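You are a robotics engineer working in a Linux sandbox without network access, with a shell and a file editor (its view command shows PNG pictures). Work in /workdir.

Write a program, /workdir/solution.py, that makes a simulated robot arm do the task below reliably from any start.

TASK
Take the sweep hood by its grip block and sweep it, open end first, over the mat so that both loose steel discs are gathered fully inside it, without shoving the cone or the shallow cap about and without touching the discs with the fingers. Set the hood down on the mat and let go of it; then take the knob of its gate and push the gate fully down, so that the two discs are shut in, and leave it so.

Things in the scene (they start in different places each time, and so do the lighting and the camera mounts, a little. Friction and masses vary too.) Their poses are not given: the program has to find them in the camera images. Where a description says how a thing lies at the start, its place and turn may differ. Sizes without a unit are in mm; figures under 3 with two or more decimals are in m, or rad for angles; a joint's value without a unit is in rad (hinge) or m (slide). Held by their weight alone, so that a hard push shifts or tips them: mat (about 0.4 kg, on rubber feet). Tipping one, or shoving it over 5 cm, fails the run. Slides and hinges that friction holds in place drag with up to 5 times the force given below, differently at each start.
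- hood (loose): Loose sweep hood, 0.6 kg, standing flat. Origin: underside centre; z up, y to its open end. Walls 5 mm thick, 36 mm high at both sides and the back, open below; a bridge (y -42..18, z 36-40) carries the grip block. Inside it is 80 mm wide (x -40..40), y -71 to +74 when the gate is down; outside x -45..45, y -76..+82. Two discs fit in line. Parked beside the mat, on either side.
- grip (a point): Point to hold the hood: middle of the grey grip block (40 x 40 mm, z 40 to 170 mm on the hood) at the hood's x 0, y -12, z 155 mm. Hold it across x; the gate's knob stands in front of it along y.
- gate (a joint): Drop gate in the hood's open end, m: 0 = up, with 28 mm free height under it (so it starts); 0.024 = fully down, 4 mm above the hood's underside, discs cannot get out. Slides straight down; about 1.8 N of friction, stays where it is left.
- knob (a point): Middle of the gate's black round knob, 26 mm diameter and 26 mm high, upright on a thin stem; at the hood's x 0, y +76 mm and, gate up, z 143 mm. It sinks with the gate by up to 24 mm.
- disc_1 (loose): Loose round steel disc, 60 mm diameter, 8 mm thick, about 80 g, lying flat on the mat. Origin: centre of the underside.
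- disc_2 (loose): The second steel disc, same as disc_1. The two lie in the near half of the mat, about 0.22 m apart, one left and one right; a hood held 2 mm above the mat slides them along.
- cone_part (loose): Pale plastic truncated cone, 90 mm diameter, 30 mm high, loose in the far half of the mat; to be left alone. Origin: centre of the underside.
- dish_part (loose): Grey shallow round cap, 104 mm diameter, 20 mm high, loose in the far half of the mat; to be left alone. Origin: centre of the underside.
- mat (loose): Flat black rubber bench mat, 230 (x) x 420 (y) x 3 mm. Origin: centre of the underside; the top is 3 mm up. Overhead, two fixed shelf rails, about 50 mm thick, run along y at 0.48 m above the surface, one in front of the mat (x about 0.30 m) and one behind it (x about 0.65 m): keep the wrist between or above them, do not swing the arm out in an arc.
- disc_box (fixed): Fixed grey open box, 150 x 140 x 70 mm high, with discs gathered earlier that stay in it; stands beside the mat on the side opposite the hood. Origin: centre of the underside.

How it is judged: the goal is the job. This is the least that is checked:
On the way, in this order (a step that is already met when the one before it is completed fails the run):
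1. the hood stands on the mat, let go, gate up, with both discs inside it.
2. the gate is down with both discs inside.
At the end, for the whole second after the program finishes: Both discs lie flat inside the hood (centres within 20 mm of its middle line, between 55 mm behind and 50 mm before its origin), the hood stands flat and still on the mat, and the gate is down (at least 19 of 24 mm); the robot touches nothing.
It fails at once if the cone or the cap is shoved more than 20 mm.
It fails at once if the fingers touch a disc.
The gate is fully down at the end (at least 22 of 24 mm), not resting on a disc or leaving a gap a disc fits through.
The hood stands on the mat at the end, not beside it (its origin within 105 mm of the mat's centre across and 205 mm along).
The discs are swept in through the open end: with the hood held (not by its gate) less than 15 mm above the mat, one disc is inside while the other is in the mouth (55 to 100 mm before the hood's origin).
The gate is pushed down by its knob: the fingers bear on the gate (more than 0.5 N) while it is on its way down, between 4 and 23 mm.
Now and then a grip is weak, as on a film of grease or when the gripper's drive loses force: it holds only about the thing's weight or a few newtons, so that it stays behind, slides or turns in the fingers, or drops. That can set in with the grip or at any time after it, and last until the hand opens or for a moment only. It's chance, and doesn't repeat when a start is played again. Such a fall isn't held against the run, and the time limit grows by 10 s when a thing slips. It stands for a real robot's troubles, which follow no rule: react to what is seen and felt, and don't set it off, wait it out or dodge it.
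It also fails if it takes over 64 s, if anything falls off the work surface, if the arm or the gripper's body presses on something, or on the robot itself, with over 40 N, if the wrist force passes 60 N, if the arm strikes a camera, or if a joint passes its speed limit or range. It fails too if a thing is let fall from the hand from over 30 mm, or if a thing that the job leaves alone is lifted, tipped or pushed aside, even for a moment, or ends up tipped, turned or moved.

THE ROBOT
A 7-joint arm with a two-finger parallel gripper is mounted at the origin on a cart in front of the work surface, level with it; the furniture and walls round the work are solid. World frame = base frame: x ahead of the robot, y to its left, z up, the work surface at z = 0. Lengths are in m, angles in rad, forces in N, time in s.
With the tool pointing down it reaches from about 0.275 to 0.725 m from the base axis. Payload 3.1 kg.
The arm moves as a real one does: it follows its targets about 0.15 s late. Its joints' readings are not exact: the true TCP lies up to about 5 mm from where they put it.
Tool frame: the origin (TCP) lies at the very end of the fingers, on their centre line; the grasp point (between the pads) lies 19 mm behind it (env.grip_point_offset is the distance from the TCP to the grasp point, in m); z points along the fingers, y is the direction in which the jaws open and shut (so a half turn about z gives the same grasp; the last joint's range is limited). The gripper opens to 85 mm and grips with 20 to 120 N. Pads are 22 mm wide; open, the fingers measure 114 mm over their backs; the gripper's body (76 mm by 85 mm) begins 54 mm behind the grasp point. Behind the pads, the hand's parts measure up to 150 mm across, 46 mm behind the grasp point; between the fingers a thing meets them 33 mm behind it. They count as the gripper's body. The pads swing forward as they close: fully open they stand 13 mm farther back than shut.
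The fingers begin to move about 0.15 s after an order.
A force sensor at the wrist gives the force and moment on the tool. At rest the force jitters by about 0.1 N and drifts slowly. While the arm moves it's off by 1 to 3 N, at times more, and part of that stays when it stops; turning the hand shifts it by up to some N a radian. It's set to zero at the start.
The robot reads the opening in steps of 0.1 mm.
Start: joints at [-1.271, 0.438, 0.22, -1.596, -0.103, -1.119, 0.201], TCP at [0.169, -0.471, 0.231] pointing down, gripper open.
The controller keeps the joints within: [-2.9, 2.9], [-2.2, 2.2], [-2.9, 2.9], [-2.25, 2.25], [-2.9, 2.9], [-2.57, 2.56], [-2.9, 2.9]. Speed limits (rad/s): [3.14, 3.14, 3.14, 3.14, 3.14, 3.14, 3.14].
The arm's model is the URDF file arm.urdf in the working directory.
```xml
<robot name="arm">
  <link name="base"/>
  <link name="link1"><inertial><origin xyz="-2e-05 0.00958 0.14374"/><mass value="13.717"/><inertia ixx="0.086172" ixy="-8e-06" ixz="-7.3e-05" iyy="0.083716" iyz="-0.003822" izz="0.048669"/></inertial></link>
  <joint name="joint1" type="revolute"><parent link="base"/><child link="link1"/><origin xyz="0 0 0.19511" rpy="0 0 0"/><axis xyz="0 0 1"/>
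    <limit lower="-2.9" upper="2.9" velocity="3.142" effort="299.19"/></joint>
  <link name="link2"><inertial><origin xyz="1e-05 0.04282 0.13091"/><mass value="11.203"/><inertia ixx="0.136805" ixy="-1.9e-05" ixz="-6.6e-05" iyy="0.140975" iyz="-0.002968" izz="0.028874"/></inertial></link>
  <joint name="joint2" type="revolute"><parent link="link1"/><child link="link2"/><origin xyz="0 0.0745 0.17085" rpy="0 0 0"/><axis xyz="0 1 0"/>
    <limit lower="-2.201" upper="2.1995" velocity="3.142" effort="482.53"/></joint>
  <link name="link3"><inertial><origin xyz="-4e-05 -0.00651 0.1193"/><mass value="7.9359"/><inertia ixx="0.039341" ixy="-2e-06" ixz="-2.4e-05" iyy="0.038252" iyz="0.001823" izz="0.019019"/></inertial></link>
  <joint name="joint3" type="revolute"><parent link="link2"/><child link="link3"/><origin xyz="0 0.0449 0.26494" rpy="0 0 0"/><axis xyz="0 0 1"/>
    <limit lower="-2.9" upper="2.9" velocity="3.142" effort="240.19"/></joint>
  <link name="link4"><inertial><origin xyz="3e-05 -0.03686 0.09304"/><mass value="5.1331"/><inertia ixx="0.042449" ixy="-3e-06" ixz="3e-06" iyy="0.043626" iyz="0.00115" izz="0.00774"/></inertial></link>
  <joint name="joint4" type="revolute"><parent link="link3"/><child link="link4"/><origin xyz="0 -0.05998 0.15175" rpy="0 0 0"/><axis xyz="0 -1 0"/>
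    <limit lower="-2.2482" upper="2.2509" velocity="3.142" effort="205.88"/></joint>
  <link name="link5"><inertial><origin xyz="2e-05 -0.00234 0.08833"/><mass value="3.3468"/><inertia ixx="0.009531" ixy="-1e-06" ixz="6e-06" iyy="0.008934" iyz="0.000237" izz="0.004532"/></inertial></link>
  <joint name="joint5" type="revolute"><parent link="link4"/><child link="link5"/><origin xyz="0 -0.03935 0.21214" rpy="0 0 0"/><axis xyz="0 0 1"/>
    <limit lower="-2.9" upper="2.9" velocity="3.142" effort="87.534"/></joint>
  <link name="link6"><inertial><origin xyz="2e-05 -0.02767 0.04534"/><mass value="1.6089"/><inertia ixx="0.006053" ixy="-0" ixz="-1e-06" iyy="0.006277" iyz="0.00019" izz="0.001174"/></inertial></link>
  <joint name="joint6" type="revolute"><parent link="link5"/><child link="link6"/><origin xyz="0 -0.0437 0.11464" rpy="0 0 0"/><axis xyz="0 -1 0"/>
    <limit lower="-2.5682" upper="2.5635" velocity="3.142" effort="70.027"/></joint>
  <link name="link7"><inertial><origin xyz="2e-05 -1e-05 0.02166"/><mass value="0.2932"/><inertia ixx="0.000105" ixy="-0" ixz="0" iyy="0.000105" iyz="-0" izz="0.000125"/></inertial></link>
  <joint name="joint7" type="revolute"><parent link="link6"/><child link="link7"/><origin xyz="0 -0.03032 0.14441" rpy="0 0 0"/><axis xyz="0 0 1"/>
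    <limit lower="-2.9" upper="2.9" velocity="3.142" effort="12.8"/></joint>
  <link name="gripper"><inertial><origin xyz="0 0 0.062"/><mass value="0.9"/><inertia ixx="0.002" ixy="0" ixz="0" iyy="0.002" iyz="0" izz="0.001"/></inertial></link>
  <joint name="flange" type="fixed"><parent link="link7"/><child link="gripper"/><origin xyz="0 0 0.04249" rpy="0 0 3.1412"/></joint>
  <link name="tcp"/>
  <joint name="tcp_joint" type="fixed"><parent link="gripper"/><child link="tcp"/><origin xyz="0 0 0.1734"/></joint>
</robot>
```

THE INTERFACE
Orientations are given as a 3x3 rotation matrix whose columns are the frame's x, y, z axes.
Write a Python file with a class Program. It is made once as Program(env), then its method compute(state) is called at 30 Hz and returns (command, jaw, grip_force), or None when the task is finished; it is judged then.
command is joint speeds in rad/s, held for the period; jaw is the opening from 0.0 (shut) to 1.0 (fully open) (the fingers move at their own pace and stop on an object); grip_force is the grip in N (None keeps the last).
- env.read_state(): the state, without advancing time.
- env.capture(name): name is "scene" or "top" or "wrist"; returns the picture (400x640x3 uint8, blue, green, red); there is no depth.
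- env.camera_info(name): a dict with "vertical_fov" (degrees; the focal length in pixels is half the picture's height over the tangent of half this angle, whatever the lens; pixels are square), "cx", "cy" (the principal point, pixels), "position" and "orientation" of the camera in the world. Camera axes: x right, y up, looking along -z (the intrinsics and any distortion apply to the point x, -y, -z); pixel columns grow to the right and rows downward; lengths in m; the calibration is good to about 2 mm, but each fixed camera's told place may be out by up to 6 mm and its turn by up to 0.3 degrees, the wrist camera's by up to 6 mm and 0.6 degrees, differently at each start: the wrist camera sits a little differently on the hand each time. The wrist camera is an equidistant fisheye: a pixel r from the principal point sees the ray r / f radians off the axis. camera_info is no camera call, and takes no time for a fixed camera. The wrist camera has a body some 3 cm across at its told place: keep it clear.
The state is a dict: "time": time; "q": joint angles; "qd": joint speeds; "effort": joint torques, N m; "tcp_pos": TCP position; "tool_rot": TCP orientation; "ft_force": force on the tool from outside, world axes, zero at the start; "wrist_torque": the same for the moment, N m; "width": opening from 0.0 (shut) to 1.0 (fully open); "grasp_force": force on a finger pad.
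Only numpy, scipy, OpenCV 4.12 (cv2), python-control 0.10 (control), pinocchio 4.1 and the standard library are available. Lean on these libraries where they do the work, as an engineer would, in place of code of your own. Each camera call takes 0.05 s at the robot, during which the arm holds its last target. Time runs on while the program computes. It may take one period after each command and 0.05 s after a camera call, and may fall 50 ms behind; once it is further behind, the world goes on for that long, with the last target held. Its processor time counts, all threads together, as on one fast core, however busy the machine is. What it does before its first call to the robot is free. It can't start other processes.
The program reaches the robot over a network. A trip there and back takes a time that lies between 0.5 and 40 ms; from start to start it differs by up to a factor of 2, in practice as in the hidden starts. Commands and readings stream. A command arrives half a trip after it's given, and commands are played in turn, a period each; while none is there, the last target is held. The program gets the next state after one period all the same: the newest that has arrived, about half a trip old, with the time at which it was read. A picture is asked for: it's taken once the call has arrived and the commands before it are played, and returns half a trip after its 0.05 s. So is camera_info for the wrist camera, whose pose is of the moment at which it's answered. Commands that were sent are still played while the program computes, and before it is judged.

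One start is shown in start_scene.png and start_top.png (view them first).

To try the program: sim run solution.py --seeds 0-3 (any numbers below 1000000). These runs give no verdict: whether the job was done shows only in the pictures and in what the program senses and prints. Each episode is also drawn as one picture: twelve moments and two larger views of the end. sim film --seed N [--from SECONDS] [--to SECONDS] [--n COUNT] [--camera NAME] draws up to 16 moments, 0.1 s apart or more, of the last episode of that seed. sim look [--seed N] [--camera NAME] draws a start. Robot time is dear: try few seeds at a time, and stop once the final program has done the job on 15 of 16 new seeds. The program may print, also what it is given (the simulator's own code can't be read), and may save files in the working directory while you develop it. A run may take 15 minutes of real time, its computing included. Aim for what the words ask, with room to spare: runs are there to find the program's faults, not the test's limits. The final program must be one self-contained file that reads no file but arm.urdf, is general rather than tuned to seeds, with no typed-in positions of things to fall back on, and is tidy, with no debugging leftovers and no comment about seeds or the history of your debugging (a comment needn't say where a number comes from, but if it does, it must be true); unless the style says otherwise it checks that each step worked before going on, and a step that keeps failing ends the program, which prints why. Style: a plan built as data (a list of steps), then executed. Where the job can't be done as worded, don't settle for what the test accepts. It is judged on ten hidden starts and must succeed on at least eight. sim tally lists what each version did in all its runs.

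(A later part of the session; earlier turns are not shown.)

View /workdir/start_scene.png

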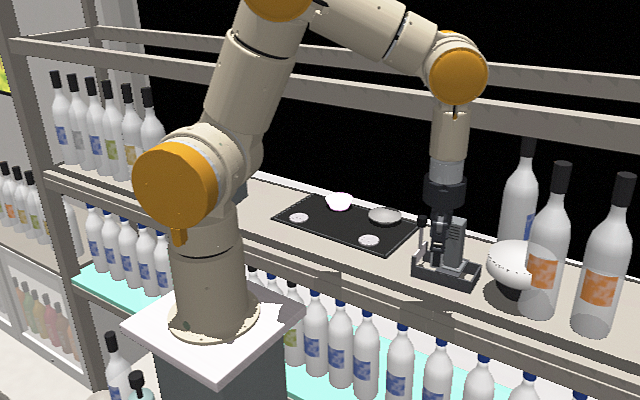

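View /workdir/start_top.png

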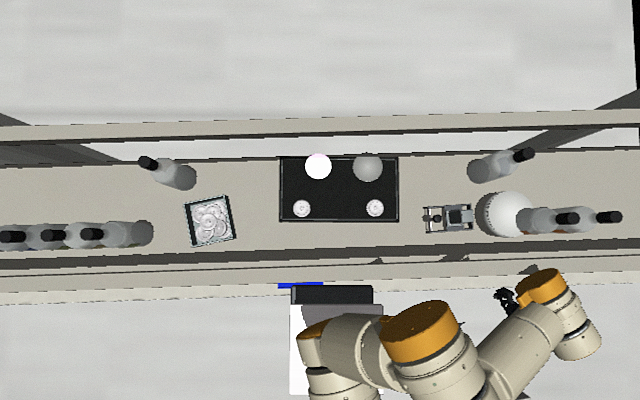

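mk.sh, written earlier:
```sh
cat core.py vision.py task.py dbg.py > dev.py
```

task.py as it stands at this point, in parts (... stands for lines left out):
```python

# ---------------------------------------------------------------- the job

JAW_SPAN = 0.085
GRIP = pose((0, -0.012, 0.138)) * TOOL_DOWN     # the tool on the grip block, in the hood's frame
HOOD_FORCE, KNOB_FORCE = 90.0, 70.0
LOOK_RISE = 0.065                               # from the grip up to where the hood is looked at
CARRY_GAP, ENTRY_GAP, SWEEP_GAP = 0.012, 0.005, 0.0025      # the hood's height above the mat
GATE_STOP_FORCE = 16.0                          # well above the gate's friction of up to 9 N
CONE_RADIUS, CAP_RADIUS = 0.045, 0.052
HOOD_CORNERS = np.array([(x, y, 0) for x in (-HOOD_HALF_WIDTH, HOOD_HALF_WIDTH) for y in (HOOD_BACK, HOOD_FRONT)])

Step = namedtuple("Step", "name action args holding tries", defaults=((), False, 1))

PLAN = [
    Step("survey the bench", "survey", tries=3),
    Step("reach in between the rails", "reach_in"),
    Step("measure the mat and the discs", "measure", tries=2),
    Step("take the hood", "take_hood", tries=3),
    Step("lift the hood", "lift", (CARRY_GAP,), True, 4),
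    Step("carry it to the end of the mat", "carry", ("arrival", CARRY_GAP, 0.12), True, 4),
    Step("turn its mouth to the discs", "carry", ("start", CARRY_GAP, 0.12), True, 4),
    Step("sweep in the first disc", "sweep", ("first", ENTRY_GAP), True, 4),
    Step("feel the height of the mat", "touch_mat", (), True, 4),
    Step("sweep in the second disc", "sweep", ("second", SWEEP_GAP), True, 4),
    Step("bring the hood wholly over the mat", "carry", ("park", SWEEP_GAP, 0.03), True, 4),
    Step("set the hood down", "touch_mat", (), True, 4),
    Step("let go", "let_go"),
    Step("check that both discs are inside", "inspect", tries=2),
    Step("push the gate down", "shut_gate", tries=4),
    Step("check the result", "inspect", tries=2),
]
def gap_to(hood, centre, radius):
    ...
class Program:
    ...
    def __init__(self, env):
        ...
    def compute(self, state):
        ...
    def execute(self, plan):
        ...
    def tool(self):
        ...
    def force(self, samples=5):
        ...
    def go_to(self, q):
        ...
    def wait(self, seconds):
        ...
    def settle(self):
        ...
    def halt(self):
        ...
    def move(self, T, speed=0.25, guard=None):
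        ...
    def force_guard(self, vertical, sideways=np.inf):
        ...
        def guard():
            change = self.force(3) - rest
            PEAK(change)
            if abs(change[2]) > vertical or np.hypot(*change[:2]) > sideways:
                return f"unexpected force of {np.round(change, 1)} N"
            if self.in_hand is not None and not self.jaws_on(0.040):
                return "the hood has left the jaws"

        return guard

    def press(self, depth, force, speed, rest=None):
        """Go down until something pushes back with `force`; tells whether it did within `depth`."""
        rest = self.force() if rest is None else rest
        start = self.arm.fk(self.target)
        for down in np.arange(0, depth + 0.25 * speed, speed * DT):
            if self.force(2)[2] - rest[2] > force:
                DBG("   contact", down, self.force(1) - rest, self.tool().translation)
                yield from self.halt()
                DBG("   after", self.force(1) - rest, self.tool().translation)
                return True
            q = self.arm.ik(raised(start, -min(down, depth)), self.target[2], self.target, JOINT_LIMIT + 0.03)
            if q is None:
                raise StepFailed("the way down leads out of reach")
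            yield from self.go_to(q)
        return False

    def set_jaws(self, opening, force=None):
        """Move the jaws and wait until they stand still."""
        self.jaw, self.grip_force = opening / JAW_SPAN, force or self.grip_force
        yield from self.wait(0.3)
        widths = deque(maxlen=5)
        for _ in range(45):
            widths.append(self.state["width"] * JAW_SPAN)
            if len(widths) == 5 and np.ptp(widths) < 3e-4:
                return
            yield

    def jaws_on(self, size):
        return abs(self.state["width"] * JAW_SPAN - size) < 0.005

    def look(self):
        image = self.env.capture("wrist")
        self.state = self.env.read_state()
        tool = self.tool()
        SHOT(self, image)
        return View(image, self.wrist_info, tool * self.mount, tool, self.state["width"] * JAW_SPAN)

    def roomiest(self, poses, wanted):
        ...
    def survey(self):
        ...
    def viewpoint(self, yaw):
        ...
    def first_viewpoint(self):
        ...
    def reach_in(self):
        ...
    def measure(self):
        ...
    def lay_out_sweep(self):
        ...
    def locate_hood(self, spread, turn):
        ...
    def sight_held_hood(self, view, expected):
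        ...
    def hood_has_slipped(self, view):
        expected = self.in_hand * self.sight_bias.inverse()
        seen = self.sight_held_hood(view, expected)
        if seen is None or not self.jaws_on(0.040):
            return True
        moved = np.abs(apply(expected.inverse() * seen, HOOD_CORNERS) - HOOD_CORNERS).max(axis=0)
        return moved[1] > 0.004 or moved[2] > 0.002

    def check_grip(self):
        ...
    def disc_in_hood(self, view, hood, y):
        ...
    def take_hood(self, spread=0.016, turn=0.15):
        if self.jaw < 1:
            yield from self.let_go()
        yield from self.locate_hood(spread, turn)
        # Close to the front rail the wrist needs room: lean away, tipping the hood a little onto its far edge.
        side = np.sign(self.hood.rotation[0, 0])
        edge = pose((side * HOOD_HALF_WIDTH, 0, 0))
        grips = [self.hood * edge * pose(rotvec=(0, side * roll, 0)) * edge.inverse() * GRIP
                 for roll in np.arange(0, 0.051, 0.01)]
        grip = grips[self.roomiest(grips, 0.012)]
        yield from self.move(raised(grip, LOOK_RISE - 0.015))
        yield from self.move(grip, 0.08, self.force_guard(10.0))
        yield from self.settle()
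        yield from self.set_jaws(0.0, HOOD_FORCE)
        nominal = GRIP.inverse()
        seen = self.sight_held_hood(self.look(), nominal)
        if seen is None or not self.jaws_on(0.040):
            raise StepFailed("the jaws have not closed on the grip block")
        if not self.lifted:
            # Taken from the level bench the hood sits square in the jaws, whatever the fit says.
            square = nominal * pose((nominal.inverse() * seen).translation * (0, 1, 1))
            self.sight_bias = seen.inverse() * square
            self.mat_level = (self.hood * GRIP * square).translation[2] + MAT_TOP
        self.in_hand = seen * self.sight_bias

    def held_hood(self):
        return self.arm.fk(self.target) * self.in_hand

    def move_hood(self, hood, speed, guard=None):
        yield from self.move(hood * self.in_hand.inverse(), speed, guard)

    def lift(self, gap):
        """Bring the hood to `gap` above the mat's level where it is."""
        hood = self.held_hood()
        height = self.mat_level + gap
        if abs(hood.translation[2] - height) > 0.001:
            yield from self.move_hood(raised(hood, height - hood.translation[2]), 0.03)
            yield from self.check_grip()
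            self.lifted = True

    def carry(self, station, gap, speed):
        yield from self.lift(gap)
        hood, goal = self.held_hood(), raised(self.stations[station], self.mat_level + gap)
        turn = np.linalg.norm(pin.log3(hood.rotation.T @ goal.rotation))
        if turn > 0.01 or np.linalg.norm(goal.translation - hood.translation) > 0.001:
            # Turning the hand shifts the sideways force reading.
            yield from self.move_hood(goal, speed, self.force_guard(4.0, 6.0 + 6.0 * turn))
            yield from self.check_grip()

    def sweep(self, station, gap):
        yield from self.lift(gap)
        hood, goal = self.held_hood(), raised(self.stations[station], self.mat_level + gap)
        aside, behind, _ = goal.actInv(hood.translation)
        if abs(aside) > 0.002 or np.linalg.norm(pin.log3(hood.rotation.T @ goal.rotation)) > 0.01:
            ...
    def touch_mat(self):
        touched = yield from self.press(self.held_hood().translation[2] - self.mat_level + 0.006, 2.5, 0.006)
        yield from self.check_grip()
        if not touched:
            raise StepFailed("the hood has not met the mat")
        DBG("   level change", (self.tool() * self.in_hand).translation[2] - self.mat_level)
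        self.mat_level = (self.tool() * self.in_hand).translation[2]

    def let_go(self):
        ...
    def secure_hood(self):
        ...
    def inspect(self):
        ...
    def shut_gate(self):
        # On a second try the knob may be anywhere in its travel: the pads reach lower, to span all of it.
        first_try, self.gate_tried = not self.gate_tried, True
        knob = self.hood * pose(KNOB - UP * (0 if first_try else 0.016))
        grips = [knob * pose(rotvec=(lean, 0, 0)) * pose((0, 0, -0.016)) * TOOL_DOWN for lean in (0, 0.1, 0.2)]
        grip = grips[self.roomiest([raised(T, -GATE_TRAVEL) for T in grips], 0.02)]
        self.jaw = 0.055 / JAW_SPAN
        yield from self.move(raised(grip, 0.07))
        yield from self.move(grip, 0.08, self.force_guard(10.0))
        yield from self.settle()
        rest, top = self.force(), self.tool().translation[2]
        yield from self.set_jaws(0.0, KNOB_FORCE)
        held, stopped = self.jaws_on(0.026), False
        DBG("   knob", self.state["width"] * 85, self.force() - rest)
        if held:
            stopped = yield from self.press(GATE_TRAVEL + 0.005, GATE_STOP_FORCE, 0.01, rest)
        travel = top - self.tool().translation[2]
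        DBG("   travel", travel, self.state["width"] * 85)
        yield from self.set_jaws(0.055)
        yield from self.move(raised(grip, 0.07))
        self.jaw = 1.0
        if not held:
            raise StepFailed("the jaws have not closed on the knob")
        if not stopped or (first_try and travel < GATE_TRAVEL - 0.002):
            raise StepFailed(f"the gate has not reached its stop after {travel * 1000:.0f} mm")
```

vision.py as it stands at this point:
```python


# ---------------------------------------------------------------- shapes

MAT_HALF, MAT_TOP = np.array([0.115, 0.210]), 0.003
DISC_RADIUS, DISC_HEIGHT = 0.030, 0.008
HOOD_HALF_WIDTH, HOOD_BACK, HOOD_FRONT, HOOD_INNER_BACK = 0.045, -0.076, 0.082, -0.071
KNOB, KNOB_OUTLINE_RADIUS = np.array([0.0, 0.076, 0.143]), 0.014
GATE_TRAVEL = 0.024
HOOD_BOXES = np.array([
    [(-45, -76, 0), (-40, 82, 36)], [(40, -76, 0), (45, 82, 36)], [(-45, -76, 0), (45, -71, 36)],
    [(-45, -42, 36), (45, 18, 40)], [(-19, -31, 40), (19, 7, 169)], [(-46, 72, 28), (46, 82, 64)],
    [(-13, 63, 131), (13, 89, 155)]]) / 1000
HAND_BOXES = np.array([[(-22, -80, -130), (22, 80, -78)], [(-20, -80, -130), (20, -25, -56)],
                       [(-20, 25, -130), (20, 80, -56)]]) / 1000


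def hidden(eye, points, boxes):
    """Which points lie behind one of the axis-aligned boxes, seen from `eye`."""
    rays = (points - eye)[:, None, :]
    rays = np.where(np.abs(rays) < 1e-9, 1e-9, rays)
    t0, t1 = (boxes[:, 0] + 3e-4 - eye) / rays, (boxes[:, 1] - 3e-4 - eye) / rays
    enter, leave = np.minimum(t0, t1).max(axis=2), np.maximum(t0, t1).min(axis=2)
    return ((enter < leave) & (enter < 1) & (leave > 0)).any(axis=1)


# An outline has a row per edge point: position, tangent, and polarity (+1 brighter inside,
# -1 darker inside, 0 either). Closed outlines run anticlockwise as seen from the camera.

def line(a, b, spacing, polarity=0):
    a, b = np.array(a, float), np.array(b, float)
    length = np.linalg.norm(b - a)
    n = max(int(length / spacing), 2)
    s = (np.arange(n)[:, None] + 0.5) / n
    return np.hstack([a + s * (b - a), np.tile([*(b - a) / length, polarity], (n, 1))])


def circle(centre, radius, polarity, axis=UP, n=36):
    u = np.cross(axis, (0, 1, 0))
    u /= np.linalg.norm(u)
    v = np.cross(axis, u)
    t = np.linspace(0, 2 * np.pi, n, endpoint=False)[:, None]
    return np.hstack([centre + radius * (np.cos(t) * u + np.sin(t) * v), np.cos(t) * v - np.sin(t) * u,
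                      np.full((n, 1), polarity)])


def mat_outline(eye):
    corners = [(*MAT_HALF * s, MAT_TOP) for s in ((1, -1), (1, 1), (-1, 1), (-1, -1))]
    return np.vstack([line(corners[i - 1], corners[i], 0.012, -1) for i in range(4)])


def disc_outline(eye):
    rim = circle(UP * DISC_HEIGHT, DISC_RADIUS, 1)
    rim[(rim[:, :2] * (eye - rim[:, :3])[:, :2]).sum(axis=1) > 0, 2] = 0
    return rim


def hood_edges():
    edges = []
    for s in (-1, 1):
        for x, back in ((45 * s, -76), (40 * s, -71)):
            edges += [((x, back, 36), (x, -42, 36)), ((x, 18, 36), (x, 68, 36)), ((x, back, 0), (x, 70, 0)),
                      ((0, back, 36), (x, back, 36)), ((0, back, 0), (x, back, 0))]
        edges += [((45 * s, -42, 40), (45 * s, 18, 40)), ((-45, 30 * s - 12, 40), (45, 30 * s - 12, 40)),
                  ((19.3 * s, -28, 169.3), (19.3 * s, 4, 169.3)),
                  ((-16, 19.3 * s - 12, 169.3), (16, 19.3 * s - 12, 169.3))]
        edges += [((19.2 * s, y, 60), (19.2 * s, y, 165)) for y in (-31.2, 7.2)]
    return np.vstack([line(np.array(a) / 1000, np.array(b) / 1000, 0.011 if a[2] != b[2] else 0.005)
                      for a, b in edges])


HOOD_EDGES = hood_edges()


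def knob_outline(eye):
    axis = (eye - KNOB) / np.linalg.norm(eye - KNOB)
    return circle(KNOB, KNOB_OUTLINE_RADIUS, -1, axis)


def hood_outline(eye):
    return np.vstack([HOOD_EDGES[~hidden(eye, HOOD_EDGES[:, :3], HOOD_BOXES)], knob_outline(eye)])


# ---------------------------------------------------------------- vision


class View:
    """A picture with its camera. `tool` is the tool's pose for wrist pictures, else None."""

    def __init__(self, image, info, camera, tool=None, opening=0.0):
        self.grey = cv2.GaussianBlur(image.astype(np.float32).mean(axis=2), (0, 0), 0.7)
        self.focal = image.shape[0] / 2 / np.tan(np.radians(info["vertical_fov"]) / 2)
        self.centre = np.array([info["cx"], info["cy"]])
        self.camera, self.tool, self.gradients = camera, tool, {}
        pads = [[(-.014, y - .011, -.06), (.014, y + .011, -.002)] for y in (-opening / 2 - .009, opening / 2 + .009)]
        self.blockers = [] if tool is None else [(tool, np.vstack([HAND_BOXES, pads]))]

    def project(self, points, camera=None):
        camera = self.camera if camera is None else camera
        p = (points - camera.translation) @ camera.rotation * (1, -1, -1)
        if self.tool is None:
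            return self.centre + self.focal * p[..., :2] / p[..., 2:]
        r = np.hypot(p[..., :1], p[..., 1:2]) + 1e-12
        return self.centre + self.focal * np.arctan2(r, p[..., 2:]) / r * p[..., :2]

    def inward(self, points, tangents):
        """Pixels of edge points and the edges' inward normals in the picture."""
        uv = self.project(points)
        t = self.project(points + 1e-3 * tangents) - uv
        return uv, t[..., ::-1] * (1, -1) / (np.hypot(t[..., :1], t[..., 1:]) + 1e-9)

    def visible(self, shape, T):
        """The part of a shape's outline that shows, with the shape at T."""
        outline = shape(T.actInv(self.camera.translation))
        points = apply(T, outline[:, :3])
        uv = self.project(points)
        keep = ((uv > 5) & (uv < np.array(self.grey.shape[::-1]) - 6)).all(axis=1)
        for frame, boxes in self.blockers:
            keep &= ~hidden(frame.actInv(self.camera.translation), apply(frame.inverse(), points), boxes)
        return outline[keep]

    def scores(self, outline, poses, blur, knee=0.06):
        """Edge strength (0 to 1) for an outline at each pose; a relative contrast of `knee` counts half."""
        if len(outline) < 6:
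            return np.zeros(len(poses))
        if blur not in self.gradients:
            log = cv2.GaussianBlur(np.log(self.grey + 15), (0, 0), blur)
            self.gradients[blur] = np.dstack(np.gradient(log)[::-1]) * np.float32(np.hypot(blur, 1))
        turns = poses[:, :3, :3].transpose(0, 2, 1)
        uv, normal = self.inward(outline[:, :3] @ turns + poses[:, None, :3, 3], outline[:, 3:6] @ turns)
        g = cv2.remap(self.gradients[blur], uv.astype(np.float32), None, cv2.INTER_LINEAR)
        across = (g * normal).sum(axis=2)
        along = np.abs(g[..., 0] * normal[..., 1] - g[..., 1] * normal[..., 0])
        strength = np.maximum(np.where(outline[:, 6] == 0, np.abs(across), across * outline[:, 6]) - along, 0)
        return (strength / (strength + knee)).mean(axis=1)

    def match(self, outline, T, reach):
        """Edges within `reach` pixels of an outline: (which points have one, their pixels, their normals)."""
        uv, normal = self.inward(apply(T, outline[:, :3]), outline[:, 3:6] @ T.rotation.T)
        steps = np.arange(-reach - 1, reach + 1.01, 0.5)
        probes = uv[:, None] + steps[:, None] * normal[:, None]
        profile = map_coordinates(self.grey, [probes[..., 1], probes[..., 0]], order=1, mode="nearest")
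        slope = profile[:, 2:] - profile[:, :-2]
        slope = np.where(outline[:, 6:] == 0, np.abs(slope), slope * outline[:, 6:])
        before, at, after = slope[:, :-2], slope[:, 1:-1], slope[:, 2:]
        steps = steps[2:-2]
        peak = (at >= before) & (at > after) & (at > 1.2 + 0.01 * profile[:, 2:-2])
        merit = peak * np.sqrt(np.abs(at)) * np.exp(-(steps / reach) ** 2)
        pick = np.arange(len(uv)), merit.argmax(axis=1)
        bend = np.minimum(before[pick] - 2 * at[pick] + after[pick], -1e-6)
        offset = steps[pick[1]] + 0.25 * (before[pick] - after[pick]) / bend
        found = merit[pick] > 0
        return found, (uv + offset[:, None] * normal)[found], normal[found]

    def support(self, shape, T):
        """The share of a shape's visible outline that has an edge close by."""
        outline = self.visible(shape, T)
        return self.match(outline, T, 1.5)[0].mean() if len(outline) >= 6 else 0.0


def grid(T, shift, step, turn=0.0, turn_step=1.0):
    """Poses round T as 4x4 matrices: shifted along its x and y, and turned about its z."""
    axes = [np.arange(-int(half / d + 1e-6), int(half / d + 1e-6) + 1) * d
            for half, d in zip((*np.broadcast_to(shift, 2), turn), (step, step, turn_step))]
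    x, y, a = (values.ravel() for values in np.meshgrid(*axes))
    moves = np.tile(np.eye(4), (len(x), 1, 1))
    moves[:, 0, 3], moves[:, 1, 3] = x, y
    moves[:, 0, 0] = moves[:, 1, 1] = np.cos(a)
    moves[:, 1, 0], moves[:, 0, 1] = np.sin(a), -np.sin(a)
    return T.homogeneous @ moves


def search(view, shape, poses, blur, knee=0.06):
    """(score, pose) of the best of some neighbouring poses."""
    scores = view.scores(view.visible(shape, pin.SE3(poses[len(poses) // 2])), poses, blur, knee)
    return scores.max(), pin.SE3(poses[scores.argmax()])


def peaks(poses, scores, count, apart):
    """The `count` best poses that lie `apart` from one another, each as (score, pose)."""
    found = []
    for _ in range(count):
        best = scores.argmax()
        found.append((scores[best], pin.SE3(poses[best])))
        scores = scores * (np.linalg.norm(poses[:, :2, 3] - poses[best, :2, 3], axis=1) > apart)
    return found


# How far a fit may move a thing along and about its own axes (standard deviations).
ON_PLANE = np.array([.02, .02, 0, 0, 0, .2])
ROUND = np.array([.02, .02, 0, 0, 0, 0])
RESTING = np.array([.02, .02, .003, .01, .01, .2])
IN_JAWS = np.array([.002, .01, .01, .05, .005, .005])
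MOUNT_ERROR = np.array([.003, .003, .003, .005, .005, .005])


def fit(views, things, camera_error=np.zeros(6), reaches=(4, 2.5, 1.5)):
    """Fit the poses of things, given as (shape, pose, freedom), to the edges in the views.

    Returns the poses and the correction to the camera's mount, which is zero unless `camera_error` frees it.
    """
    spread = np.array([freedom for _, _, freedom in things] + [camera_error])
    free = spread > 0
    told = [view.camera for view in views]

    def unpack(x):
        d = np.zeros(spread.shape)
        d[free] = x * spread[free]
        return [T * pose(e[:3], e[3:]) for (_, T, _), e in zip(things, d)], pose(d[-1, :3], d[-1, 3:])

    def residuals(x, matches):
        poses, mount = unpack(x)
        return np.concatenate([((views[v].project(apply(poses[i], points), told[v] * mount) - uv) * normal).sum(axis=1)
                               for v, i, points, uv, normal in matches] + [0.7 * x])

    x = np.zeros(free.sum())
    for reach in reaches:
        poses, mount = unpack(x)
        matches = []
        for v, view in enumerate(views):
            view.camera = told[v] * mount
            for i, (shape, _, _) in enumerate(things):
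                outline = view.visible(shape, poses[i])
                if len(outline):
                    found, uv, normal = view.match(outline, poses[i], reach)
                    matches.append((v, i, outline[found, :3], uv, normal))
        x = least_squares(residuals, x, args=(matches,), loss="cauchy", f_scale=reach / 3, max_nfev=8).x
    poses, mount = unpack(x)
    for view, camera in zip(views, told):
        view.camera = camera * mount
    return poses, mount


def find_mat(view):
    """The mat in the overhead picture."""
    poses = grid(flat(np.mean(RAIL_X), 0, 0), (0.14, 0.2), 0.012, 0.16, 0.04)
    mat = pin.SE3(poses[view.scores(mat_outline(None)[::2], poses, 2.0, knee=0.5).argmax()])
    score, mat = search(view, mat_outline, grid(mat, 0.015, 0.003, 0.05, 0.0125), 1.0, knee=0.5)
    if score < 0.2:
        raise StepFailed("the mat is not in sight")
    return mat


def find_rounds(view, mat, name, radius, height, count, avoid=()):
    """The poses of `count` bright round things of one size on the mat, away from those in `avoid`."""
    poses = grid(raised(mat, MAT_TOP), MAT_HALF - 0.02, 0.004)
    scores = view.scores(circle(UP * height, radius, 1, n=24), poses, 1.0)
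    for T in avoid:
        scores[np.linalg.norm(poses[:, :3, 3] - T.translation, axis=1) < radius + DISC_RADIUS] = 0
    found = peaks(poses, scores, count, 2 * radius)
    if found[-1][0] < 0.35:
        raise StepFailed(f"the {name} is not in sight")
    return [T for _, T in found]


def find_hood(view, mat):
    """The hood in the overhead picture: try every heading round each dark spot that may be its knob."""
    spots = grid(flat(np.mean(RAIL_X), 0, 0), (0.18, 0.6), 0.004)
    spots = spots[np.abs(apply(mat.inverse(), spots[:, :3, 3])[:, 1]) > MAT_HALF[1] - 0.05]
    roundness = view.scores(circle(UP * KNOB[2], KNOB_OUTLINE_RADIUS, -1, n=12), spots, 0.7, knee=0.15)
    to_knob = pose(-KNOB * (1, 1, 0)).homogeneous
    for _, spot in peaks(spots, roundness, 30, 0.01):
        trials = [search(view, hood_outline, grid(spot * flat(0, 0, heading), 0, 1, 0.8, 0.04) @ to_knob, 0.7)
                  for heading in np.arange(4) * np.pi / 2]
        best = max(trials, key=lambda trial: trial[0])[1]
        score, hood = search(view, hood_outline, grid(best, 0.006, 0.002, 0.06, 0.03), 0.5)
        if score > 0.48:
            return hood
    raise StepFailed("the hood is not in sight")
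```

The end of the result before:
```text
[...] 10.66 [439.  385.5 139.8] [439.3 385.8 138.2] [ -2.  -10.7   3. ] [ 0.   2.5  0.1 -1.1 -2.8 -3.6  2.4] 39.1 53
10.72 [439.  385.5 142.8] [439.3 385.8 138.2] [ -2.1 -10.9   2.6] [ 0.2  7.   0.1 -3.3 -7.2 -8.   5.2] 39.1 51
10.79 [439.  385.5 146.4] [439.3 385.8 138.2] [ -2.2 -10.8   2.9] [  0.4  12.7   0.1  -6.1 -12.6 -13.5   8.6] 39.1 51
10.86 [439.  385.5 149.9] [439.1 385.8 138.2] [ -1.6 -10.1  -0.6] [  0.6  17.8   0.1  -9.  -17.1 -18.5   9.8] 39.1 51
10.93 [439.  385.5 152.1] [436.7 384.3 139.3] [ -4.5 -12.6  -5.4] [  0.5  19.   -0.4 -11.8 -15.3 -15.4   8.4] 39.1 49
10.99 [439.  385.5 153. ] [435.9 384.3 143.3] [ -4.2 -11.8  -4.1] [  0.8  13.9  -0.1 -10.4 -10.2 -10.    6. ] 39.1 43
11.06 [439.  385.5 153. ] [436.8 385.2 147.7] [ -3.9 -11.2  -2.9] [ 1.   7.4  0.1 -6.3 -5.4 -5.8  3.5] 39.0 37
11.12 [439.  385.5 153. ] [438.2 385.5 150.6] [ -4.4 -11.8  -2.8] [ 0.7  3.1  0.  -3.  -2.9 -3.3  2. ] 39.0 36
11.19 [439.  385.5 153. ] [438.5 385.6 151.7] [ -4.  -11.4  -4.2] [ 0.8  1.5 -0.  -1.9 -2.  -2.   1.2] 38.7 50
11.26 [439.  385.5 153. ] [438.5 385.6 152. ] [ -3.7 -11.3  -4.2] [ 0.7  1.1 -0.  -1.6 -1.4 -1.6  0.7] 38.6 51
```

```bash
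cd /workdir; sed -i 's/0.143\]), 0.014/0.143]), 0.0135/' vision.py; python3 - <<'E'
s=open('task.py').read()
a=s.index("    def press(");b=s.index("    def set_jaws")
s=s[:a]+'''    def creep(self, dz, speed, arrived):
        """Go up or down by as much as `dz` until `arrived()`; tells whether that came about."""
        start = self.arm.fk(self.target)
        for travel in np.arange(0, abs(dz) + 0.25 * speed, speed * DT):
            if arrived():
                return True
            T = raised(start, np.copysign(min(travel, abs(dz)), dz))
            q = self.arm.ik(T, self.target[2], self.target, JOINT_LIMIT + 0.03)
            if q is None:
                raise StepFailed("the way leads out of reach")
            yield from self.go_to(q)
        return False

    def press(self, depth, force, speed, rest=None):
        """Go down until something pushes back with `force`; tells whether it did within `depth`."""
        rest = self.force() if rest is None else rest
        met = yield from self.creep(-depth, speed, lambda: self.force(2)[2] - rest[2] > force)
        yield from self.halt()
        DBG("   press", met, self.force(1) - rest, self.tool().translation)
        return met

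'''+s[b:]
a=s.index("    def lift(");b=s.index("    def carry(")
s=s[:a]+'''    def lift(self, gap):
        """Bring the hood to `gap` above the mat's level where it is.

        The joints stick for some millimetres on a small move, so the target leads on until the arm follows.
        """
        def shortfall():
            return self.mat_level + gap - (self.tool() * self.in_hand).translation[2]

        dz = shortfall()
        if abs(dz) > 0.0012:
            lead = np.sign(dz)
            goal = raised(self.arm.fk(self.target), self.mat_level + gap - self.held_hood().translation[2])
            yield from self.creep(dz + 0.008 * lead, 0.02, lambda: lead * shortfall() < min(0.002, 0.7 * abs(dz)))
            yield from self.go_to(self.arm.ik(goal, self.target[2], self.target, np.inf))
            yield from self.check_grip()
            self.lifted = True

'''+s[b:]
s=s.replace('''            if self.in_hand is not None and not self.jaws_on(0.040):
                return "the hood has left the jaws"''','''            if self.in_hand is not None and not self.grip_is_firm():
                return "the grip has given way"''')
s=s.replace('''    def look(self):''','''    def grip_is_firm(self):
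        return self.jaws_on(0.040) and self.state["grasp_force"] > 0.7 * HOOD_FORCE

    def look(self):''')
s=s.replace('''        if seen is None or not self.jaws_on(0.040):
            return True''','''        if seen is None or not self.grip_is_firm():
            return True''')
s=s.replace("0.012, 0.005, 0.0025 ","0.012, 0.005, 0.003  ").replace("GATE_STOP_FORCE = 16.0","GATE_STOP_FORCE = 15.0")
s=s.replace("- self.mat_level + 0.006, 2.5, 0.006)","- self.mat_level + 0.008, 2.5, 0.007)").replace("press(GATE_TRAVEL + 0.005","press(GATE_TRAVEL + 0.006")
open('task.py','w').write(s)
E
sh mk.sh; sim run dev.py --seeds 14-15
```

```text
seed 14: ran (55.14 s, 1.23 s of it while the program computed)
  peaks (forces smoothed over 0.04 s; joint_speed as a share of its limit): {'wrist_N': 29.26, 'joint_speed': 0.68}
  printed:
    0.0 survey the bench
       hood [ 0.3996 -0.4069  0.    ] 0.14 0.011365424757663677 -0.015595350854990017 False
    0.0 reach in between the rails
    3.6 measure the mat and the discs
       move 1.3s room 71 q3 0.4
       support [0.78 1.   0.86 0.91] [-0.0005  0.002   0.0026] [-0.001  -0.0001 -0.0003]
       gap 0.031964373324157726 [ 0.49   -0.1047  0.    ] [0.4866 0.1027 0.    ] -0.055818297969662735 0.0948782465900457
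    5.9 take the hood
       move 2.1s room 32 q3 0.4
       hood [-0.0032  0.0042  0.0014] [-0.0013  0.0079  0.0136] 0.9372197309417041
       rooms [0.01  0.012 0.012 0.012 0.012 0.012]
       move 0.8s room 29 q3 0.9
       move 1.3s room 12 q3 0.1
       peak [ 0.7  0.4 -0.7]
       held [1.8872 0.4643 3.4551] [ 0.0061 -0.0005  0.0132] 0.91 [-0.4663  0.7855  0.9514] 38.57745901639344 92.20988631248474 z -2.3 [-0.1445 -0.1686 -0.3392  0.4154 -0.0692  0.7771 -0.1846]
    11.9 lift the hood
       held [-0.0723 -0.3431 -0.1501] [-0.0022  0.0006  0.0015] 0.90 [ 0.0371  1.2313 -7.2833] 38.57745901639344 91.0438871383667 z 12.9 [ 0.3465 -1.0508 -0.0699  1.178   0.2484 -2.4105 -0.447 ]
    13.2 carry it to the end of the mat
       move 1.6s room 16 q3 0.2
       peak [ 1.2 -2.  -0.7]
       held [-0.3707 -0.5393 -1.3307] [-0.002   0.0024 -0.0019] 0.76 [ 0.2528  0.5303 -7.2622] 38.57745901639344 91.09371900558472 z 11.8 [-0.8298  0.2249 -0.3183 -0.1535  0.1679  0.2143 -0.5713]
    15.1 turn its mouth to the discs
    15.1 sweep in the first disc
       held [-0.3393 -0.3752 -1.0002] [-0.0018  0.0024 -0.0028] 0.81 [-0.039   0.9697 -7.3543] 38.57745901639344 91.13026857376099 z 2.6 [ 0.2797  2.6405  0.2644 -3.6496 -1.2578  2.2317  0.486 ]
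       move 1.4s room 32 q3 0.2
       peak [ 1.6 -1.4  0.9]
       held [-0.2778 -1.4819 -3.2558] [-0.0099  0.0019 -0.0032] 0.82 [-0.166   0.8303 -7.4118] 38.57745901639344 91.1406397819519 z 4.8 [-0.7537  0.3788  0.05   -0.0329 -0.1789  0.2456 -0.429 ]
    18.0 s, sweep in the first disc: the hood has slipped
    18.0 sweep in the first disc
       held [-0.3721 -0.7932 -1.7725] [-0.0039  0.0018 -0.0022] 0.82 [-0.166   0.8303 -7.4118] 38.57745901639344 91.14041090011597 z 4.8 [-0.5334  0.2934  0.0523 -0.1161 -0.1502  0.2623 -0.4061]
       press True [-0.3156  3.4566 27.2439] [ 0.492  -0.1415  0.1419]
       move 0.5s room 53 q3 0.2
       move 0.4s room 75 q3 0.2
       hood [ 0.0002 -0.001  -0.0016] [-0.0033  0.0104  0.0013] 0.8444444444444444
       rooms [0.012 0.012 0.012 0.012 0.012 0.012]
       move 0.4s room 74 q3 0.2
       move 0.6s room 55 q3 0.2
       peak [-1.1 -0.7 -1.3]
       held [ 0.0141 -0.4101 -1.9163] [-0.0016  0.0085  0.0036] 0.85 [-5.2064  2.1774 10.2694] 38.464988290398125 92.13400483131409 z 0.4 [ 0.2916 -0.8151 -0.5045 -0.2241 -0.1212 -1.1714 -0.2839]
       held [-0.1221 -0.3896 -0.099 ] [-0.0025  0.0036  0.0007] 0.84 [ 0.1626  0.7292 -7.2838] 38.35251756440281 91.17911338806152 z 7.6 [ 0.1158 -3.8374 -0.3745  2.497   0.3793 -1.9765 -1.3842]
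       move 0.4s room 57 q3 0.2
       move 0.3s room 57 q3 0.2
       peak [-0.2 -0.1  0.4]
       held [ 0.3149 -1.4122 -5.0142] [-0.0106  0.0022  0.0016] 0.84 [ 3.8313 -3.1997  7.0284] 37.90263466042154 101.97797656059265 z 3.9 [ 2.0553  3.8386 -0.6526  2.8024 -2.33    2.2834  1.1804]
    26.1 s, sweep in the first disc: the hood has slipped
    26.1 sweep in the first disc
       held [ 0.3293 -1.5017 -5.0731] [-0.0107  0.0023  0.0035] 0.84 [ 3.8313 -3.1997  7.0284] 37.90263466042154 101.97927474975586 z 3.9 [ 2.0553  3.8386 -0.6512  2.8007 -2.329   2.2832  1.1823]
       press True [-1.572  -0.732   8.4104] [ 0.4932 -0.1427  0.15  ]
       move 0.5s room 56 q3 0.2
       move 0.4s room 77 q3 0.2
       hood [ 0.0019 -0.001  -0.0017] [-0.0032  0.0098  0.0139] 0.8348214285714286
       rooms [0.012 0.012 0.012 0.012 0.012 0.012]
       move 0.4s room 73 q3 0.2
       move 0.6s room 56 q3 0.2
       peak [-0.6  0.9 -1.5]
       held [-0.4866 -0.5781 -2.339 ] [-0.0021  0.0162 -0.0004] 0.78 [-6.06   1.969 10.866] 38.464988290398125 92.08249568939209 z 0.4 [ 0.1401 -0.8587 -0.1355 -0.2688 -0.4124 -1.3187 -0.0857]
       held [ 0.132  -0.3028  0.518 ] [-0.0043 -0.0036 -0.0001] 0.84 [ 0.1355  0.465  -7.4701] 38.35251756440281 91.1303436756134 z 7.3 [ 0.003  -3.1739  0.1097  2.7288  0.1682 -2.0017 -1.1931]
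       move 0.4s room 56 q3 0.2
       move 0.3s room 56 q3 0.2
       peak [-0.3  0.2 -0.4]
       held [ 0.6375 -0.2533 -0.2799] [-0.0008 -0.0066  0.0068] 0.87 [ 0.3265  0.57   -7.7807] 38.35251756440281 91.17091655731201 z 4.9 [-2.8328  0.1862  0.1728 -0.2048 -0.1744  0.2618 -1.0182]
       disc [ 0.8133 27.5088  0.    ] 1.0 25
    33.8 feel the height of the mat
       press True [-0.3187  3.8279 12.8905] [ 0.4912 -0.1417  0.1456]
       held [ 0.0058 -0.2256  0.4139] [-0.0009 -0.0042  0.0018] 0.84 [0.0139 4.4001 5.0147] 38.35251756440281 92.80755758285522 z -1.0 [-0.097   0.2103  0.1601 -0.2704 -0.0705  0.4792  0.0915]
       level change -0.0010289479568443534
    35.5 sweep in the second disc
       held [ 0.2041 -0.1948  0.5547] [-0.0028 -0.0054  0.0018] 0.85 [ 0.5777  1.0612 -7.0558] 38.35251756440281 91.35893940925598 z 5.3 [ 0.1356 -3.3463 -0.096   2.1972 -0.2519 -1.0199 -1.468 ]
       move 2.7s room 43 q3 0.2
       peak [ 1.1 -1.9  0.7]
       held [ 0.0275 -0.5472  0.3196] [-0.0039  0.0002 -0.0038] 0.78 [ 0.8086 -0.9655 -6.6471] 38.35251756440281 91.38570785522461 z 2.9 [-0.3799  0.0757 -0.103  -0.3018 -0.3537  0.4403 -0.4358]
       disc [ 0.768  17.5232  0.    ] 1.0 21
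    39.5 bring the hood wholly over the mat
       move 0.3s room 43 q3 0.2
       peak [ 0.2  0.1 -0.1]
       held [ 0.1933 -0.2716  1.0907] [-0.0067 -0.003  -0.0013] 0.82 [ 0.3624 -0.5414 -7.2294] 38.35251756440281 91.40976905822754 z 2.9 [ 0.1386  0.1955 -0.0393 -0.2911 -0.5205  0.2981  0.0968]
    40.2 set the hood down
       press True [-0.2261  4.2969 14.8728] [0.4889 0.0749 0.1455]
       held [-0.2354 -0.6227  0.7944] [-0.007   0.0003 -0.0029] 0.79 [0.1137 3.8785 7.5743] 38.35251756440281 93.234121799469 z -0.1 [-0.0335 -0.0086  0.0225 -0.6123 -0.0208  0.8896 -0.3208]
       level change -9.64804737202396e-05
    41.6 let go
       move 0.5s room 42 q3 0.2
    42.9 check that both discs are inside
       move 0.4s room 70 q3 0.2
       hood [ 0.0014 -0.0004  0.0006] [-0.0035  0.0097  0.0089] 0.8080357142857143
       disc [-3.3615 17.6336  0.    ] 1.0 19
       move 0.6s room 79 q3 0.2
       disc [ -6.0426 -40.8768   0.    ] 0.9411764705882353 17
    44.9 push the gate down
       rooms [0.02 0.02 0.02]
       move 0.8s room 71 q3 0.2
       move 0.9s room 34 q3 0.2
       peak [ 0.7 -1.7  1.6]
       knob 23.843793911007023 [-3.874   0.4131  5.2456]
       press True [-9.5194  2.2387 27.4733] [0.4881 0.1639 0.1085]
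       travel 0.024307198955061282 23.843793911007023
       move 0.6s room 23 q3 0.2
    51.5 check the result
       move 0.6s room 71 q3 0.2
       hood [-0.0013 -0.0007  0.0005] [-0.0053  0.0106 -0.0003] 0.8198198198198198
       disc [-3.7347 17.5152  0.    ] 1.0 19
       move 0.6s room 80 q3 0.2
       disc [ -6.2347 -40.4864   0.    ] 1.0 17
    Done: both discs are shut in the hood.
    id 32c93e
seed 15: ran (45.0 s, 0.86 s of it while the program computed)
  peaks (forces smoothed over 0.04 s; joint_speed as a share of its limit): {'wrist_N': 26.93, 'joint_speed': 0.68}
  printed:
    0.0 survey the bench
       hood [ 0.4056 -0.3335  0.    ] -0.09 0.0183664839877314 -0.01591803627675091 False
    0.0 reach in between the rails
    3.6 measure the mat and the discs
       move 1.3s room 71 q3 0.4
       support [0.83 1.   0.93 0.89] [ 0.0059 -0.0019 -0.0002] [ 0.0095 -0.0008 -0.0001]
       gap 0.025679311305319606 [ 0.4653 -0.1081  0.    ] [0.5014 0.1006 0.    ] -0.04993383783371872 0.0798019884684632
    5.9 take the hood
       move 1.8s room 37 q3 0.4
       hood [-0.0019  0.0023  0.0023] [-0.0038  0.0063 -0.0155] 0.9594594594594594
       rooms [0.012 0.012 0.012 0.012 0.012 0.012]
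       move 0.5s room 30 q3 0.7
       move 0.8s room 17 q3 0.2
       peak [0.7 0.3 1. ]
       held [-0.0113  0.3094  2.9457] [ 0.0049  0.0109 -0.0002] 0.84 [-3.4037 -2.1098  0.8182] 38.57745901639344 93.72397541999817 z -2.7 [ 0.0657 -0.1315  0.0458  0.7042 -0.3506  0.5338 -0.4538]
    10.8 lift the hood
       held [ 0.1437 -0.3625 -0.2307] [-0.003  -0.0012 -0.0005] 0.86 [-2.4528 -3.1147 -5.1129] 38.57745901639344 92.74538040161133 z 12.6 [-0.1057 -0.8581  0.1212  0.7414  0.4314 -1.668  -0.6986]
    12.1 carry it to the end of the mat
       move 0.8s room 17 q3 0.2
       peak [-0.8  1.7  0.7]
       held [ 0.0977 -0.4226 -0.3698] [-0.0035 -0.0007 -0.0004] 0.81 [-2.5594 -2.7751 -4.8229] 38.57745901639344 92.67916560173035 z 11.8 [-0.5665  0.5983 -0.0309  0.2694 -0.5936 -0.0693 -0.7784]
    13.3 turn its mouth to the discs
    13.3 sweep in the first disc
       held [ 0.0669 -0.5191 -0.7056] [-0.0043 -0.0014 -0.0001] 0.82 [-2.8355 -2.7334 -5.5324] 38.57745901639344 92.67084002494812 z 3.4 [ 0.1819  1.698   0.0304 -2.5798  0.6435  4.1416  0.4547]
       move 1.4s room 35 q3 0.2
       peak [ 1.1 -1.5  1.7]
       held [-0.1125 -1.0706 -1.6915] [-0.0061 -0.0028 -0.002 ] 0.76 [-2.7017 -2.9315 -5.241 ] 38.57745901639344 92.68185496330261 z 4.8 [-0.7822  0.2926 -0.0936 -0.128  -0.2221  0.2124 -0.4232]
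    16.1 s, sweep in the first disc: the hood has slipped
    16.1 sweep in the first disc
       held [-0.0826 -1.0892 -1.5303] [-0.0067 -0.0027 -0.0018] 0.74 [-2.7017 -2.9315 -5.241 ] 38.57745901639344 92.68201947212219 z 4.9 [-0.5663  0.2363 -0.0903 -0.1692 -0.1817  0.2281 -0.3972]
       press True [-4.3437  5.7924 28.0442] [ 0.4595 -0.1444  0.1413]
       move 0.5s room 39 q3 0.2
       move 0.4s room 68 q3 0.2
       hood [-0.0001 -0.0012 -0.0007] [-0.0059  0.0054 -0.0039] 0.8198198198198198
       rooms [0.012 0.012 0.012 0.012 0.012 0.012]
       move 0.4s room 70 q3 0.2
       move 0.6s room 41 q3 0.2
       peak [ 0.7  0.5 -1.1]
       held [-0.3934 -0.6947 -1.9754] [0.0002 0.0093 0.003 ] 0.73 [-6.2776 -2.1295  9.2709] 38.464988290398125 91.68540716171265 z 0.4 [-0.2484 -0.7743  0.2125 -0.0032 -0.2507 -0.7004 -0.4232]
       held [ 0.0003 -0.1281 -0.0742] [-0.0024  0.0016  0.0001] 0.75 [-2.4669 -2.8673 -4.9628] 38.464988290398125 90.91538429260254 z 7.1 [ 0.271  -3.2218  0.3216  2.4333  0.2084 -1.7627 -1.3085]
       move 0.3s room 45 q3 0.2
       peak [-0.4  0.6 -0.5]
       held [0.0471 0.0547 0.2142] [-0.0005 -0.0006 -0.0016] 0.73 [-2.5759 -2.6177 -5.1009] 38.464988290398125 90.92058777809143 z 4.8 [ 2.6102  0.0581  0.3881 -0.8148 -0.4356  1.9797 -0.0738]
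       disc [-0.7171 25.0163 -0.    ] 1.0 23
    23.4 feel the height of the mat
       press True [-3.3194  3.9235 14.3737] [ 0.4594 -0.1443  0.1445]
       held [-0.1138 -0.225  -0.2134] [-0.0026  0.0032  0.001 ] 0.74 [-5.9738  1.3093  9.2844] 38.464988290398125 92.63797044754028 z -1.4 [-0.0179  0.0887 -0.0363 -0.2345 -0.1621  0.3601  0.0815]
       level change -0.0013623210334314491
    25.2 sweep in the second disc
       held [-0.1284 -0.2209 -0.0299] [-0.0048  0.0044  0.0017] 0.75 [-2.6547 -2.6984 -5.2817] 38.464988290398125 91.04277849197388 z 3.6 [-0.2328 -1.0136 -0.1064  0.5355  0.9176 -0.4121 -0.9081]
       move 2.8s room 43 q3 0.2
       peak [-0.9 -1.2  0.9]
       held [-0.1775 -0.2732  0.5578] [-0.0056  0.0061  0.0011] 0.72 [-3.0158 -3.8947 -5.326 ] 38.464988290398125 91.05876445770264 z 2.9 [-0.3213  0.1015 -0.1742 -0.3376 -0.2463  0.1971 -0.419 ]
       disc [ 0.5486 18.054  -0.    ] 1.0 21
    29.5 bring the hood wholly over the mat
       move 0.3s room 50 q3 0.2
       peak [ 0.1 -0.4  0.3]
       held [-0.128  -0.0251  1.063 ] [-0.0035  0.0052  0.0025] 0.75 [-2.8104 -3.6483 -4.8966] 38.464988290398125 91.10725164413452 z 2.9 [ 0.4034  0.1377 -0.1652 -0.2735  0.0386  0.2547  0.1243]
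    30.3 set the hood down
       press True [-2.2617  3.6408 14.5811] [0.4998 0.0735 0.1444]
       held [-0.0764 -0.7597  0.7428] [-0.0067  0.0041  0.003 ] 0.75 [-4.9807 -0.0712  9.624 ] 38.464988290398125 92.77708053588867 z -0.1 [ 0.3212 -0.2922 -0.1777 -0.5015 -0.6453  0.326   0.0037]
       level change -0.0001343507054404891
    31.7 let go
       move 0.5s room 50 q3 0.2
    32.9 check that both discs are inside
       move 0.4s room 75 q3 0.2
       hood [-0.0001 -0.0009 -0.0004] [-0.0041  0.0061 -0.0051] 0.8018018018018018
       disc [ 0.2488 17.7226  0.    ] 1.0 19
       move 0.6s room 81 q3 0.2
       disc [ -6.9965 -40.7494   0.    ] 1.0 17
    34.9 push the gate down
       rooms [0.02 0.02 0.02]
       move 0.8s room 76 q3 0.2
       move 0.9s room 41 q3 0.2
       peak [-1.6 -2.8  1.6]
       knob 23.95626463700234 [-1.03    0.341   3.2104]
       press True [-6.3267  4.0069 25.7692] [0.505  0.1615 0.1073]
       travel 0.024661108212982535 23.95626463700234
       move 0.6s room 31 q3 0.2
    41.5 check the result
       move 0.6s room 76 q3 0.2
       hood [-0.0008 -0.0006 -0.0009] [-0.0018  0.0071 -0.0053] 0.7432432432432432
       disc [-0.0151 18.1736  0.    ] 1.0 19
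       move 0.6s room 82 q3 0.2
       disc [ -6.9813 -39.9449   0.    ] 1.0 17
    Done: both discs are shut in the hood.
    id 2a25c0
seed 14 drawn, picture: /workdir/pics/film_23_14.png
seed 15 drawn, picture: /workdir/pics/film_23_15.png
2 run
```

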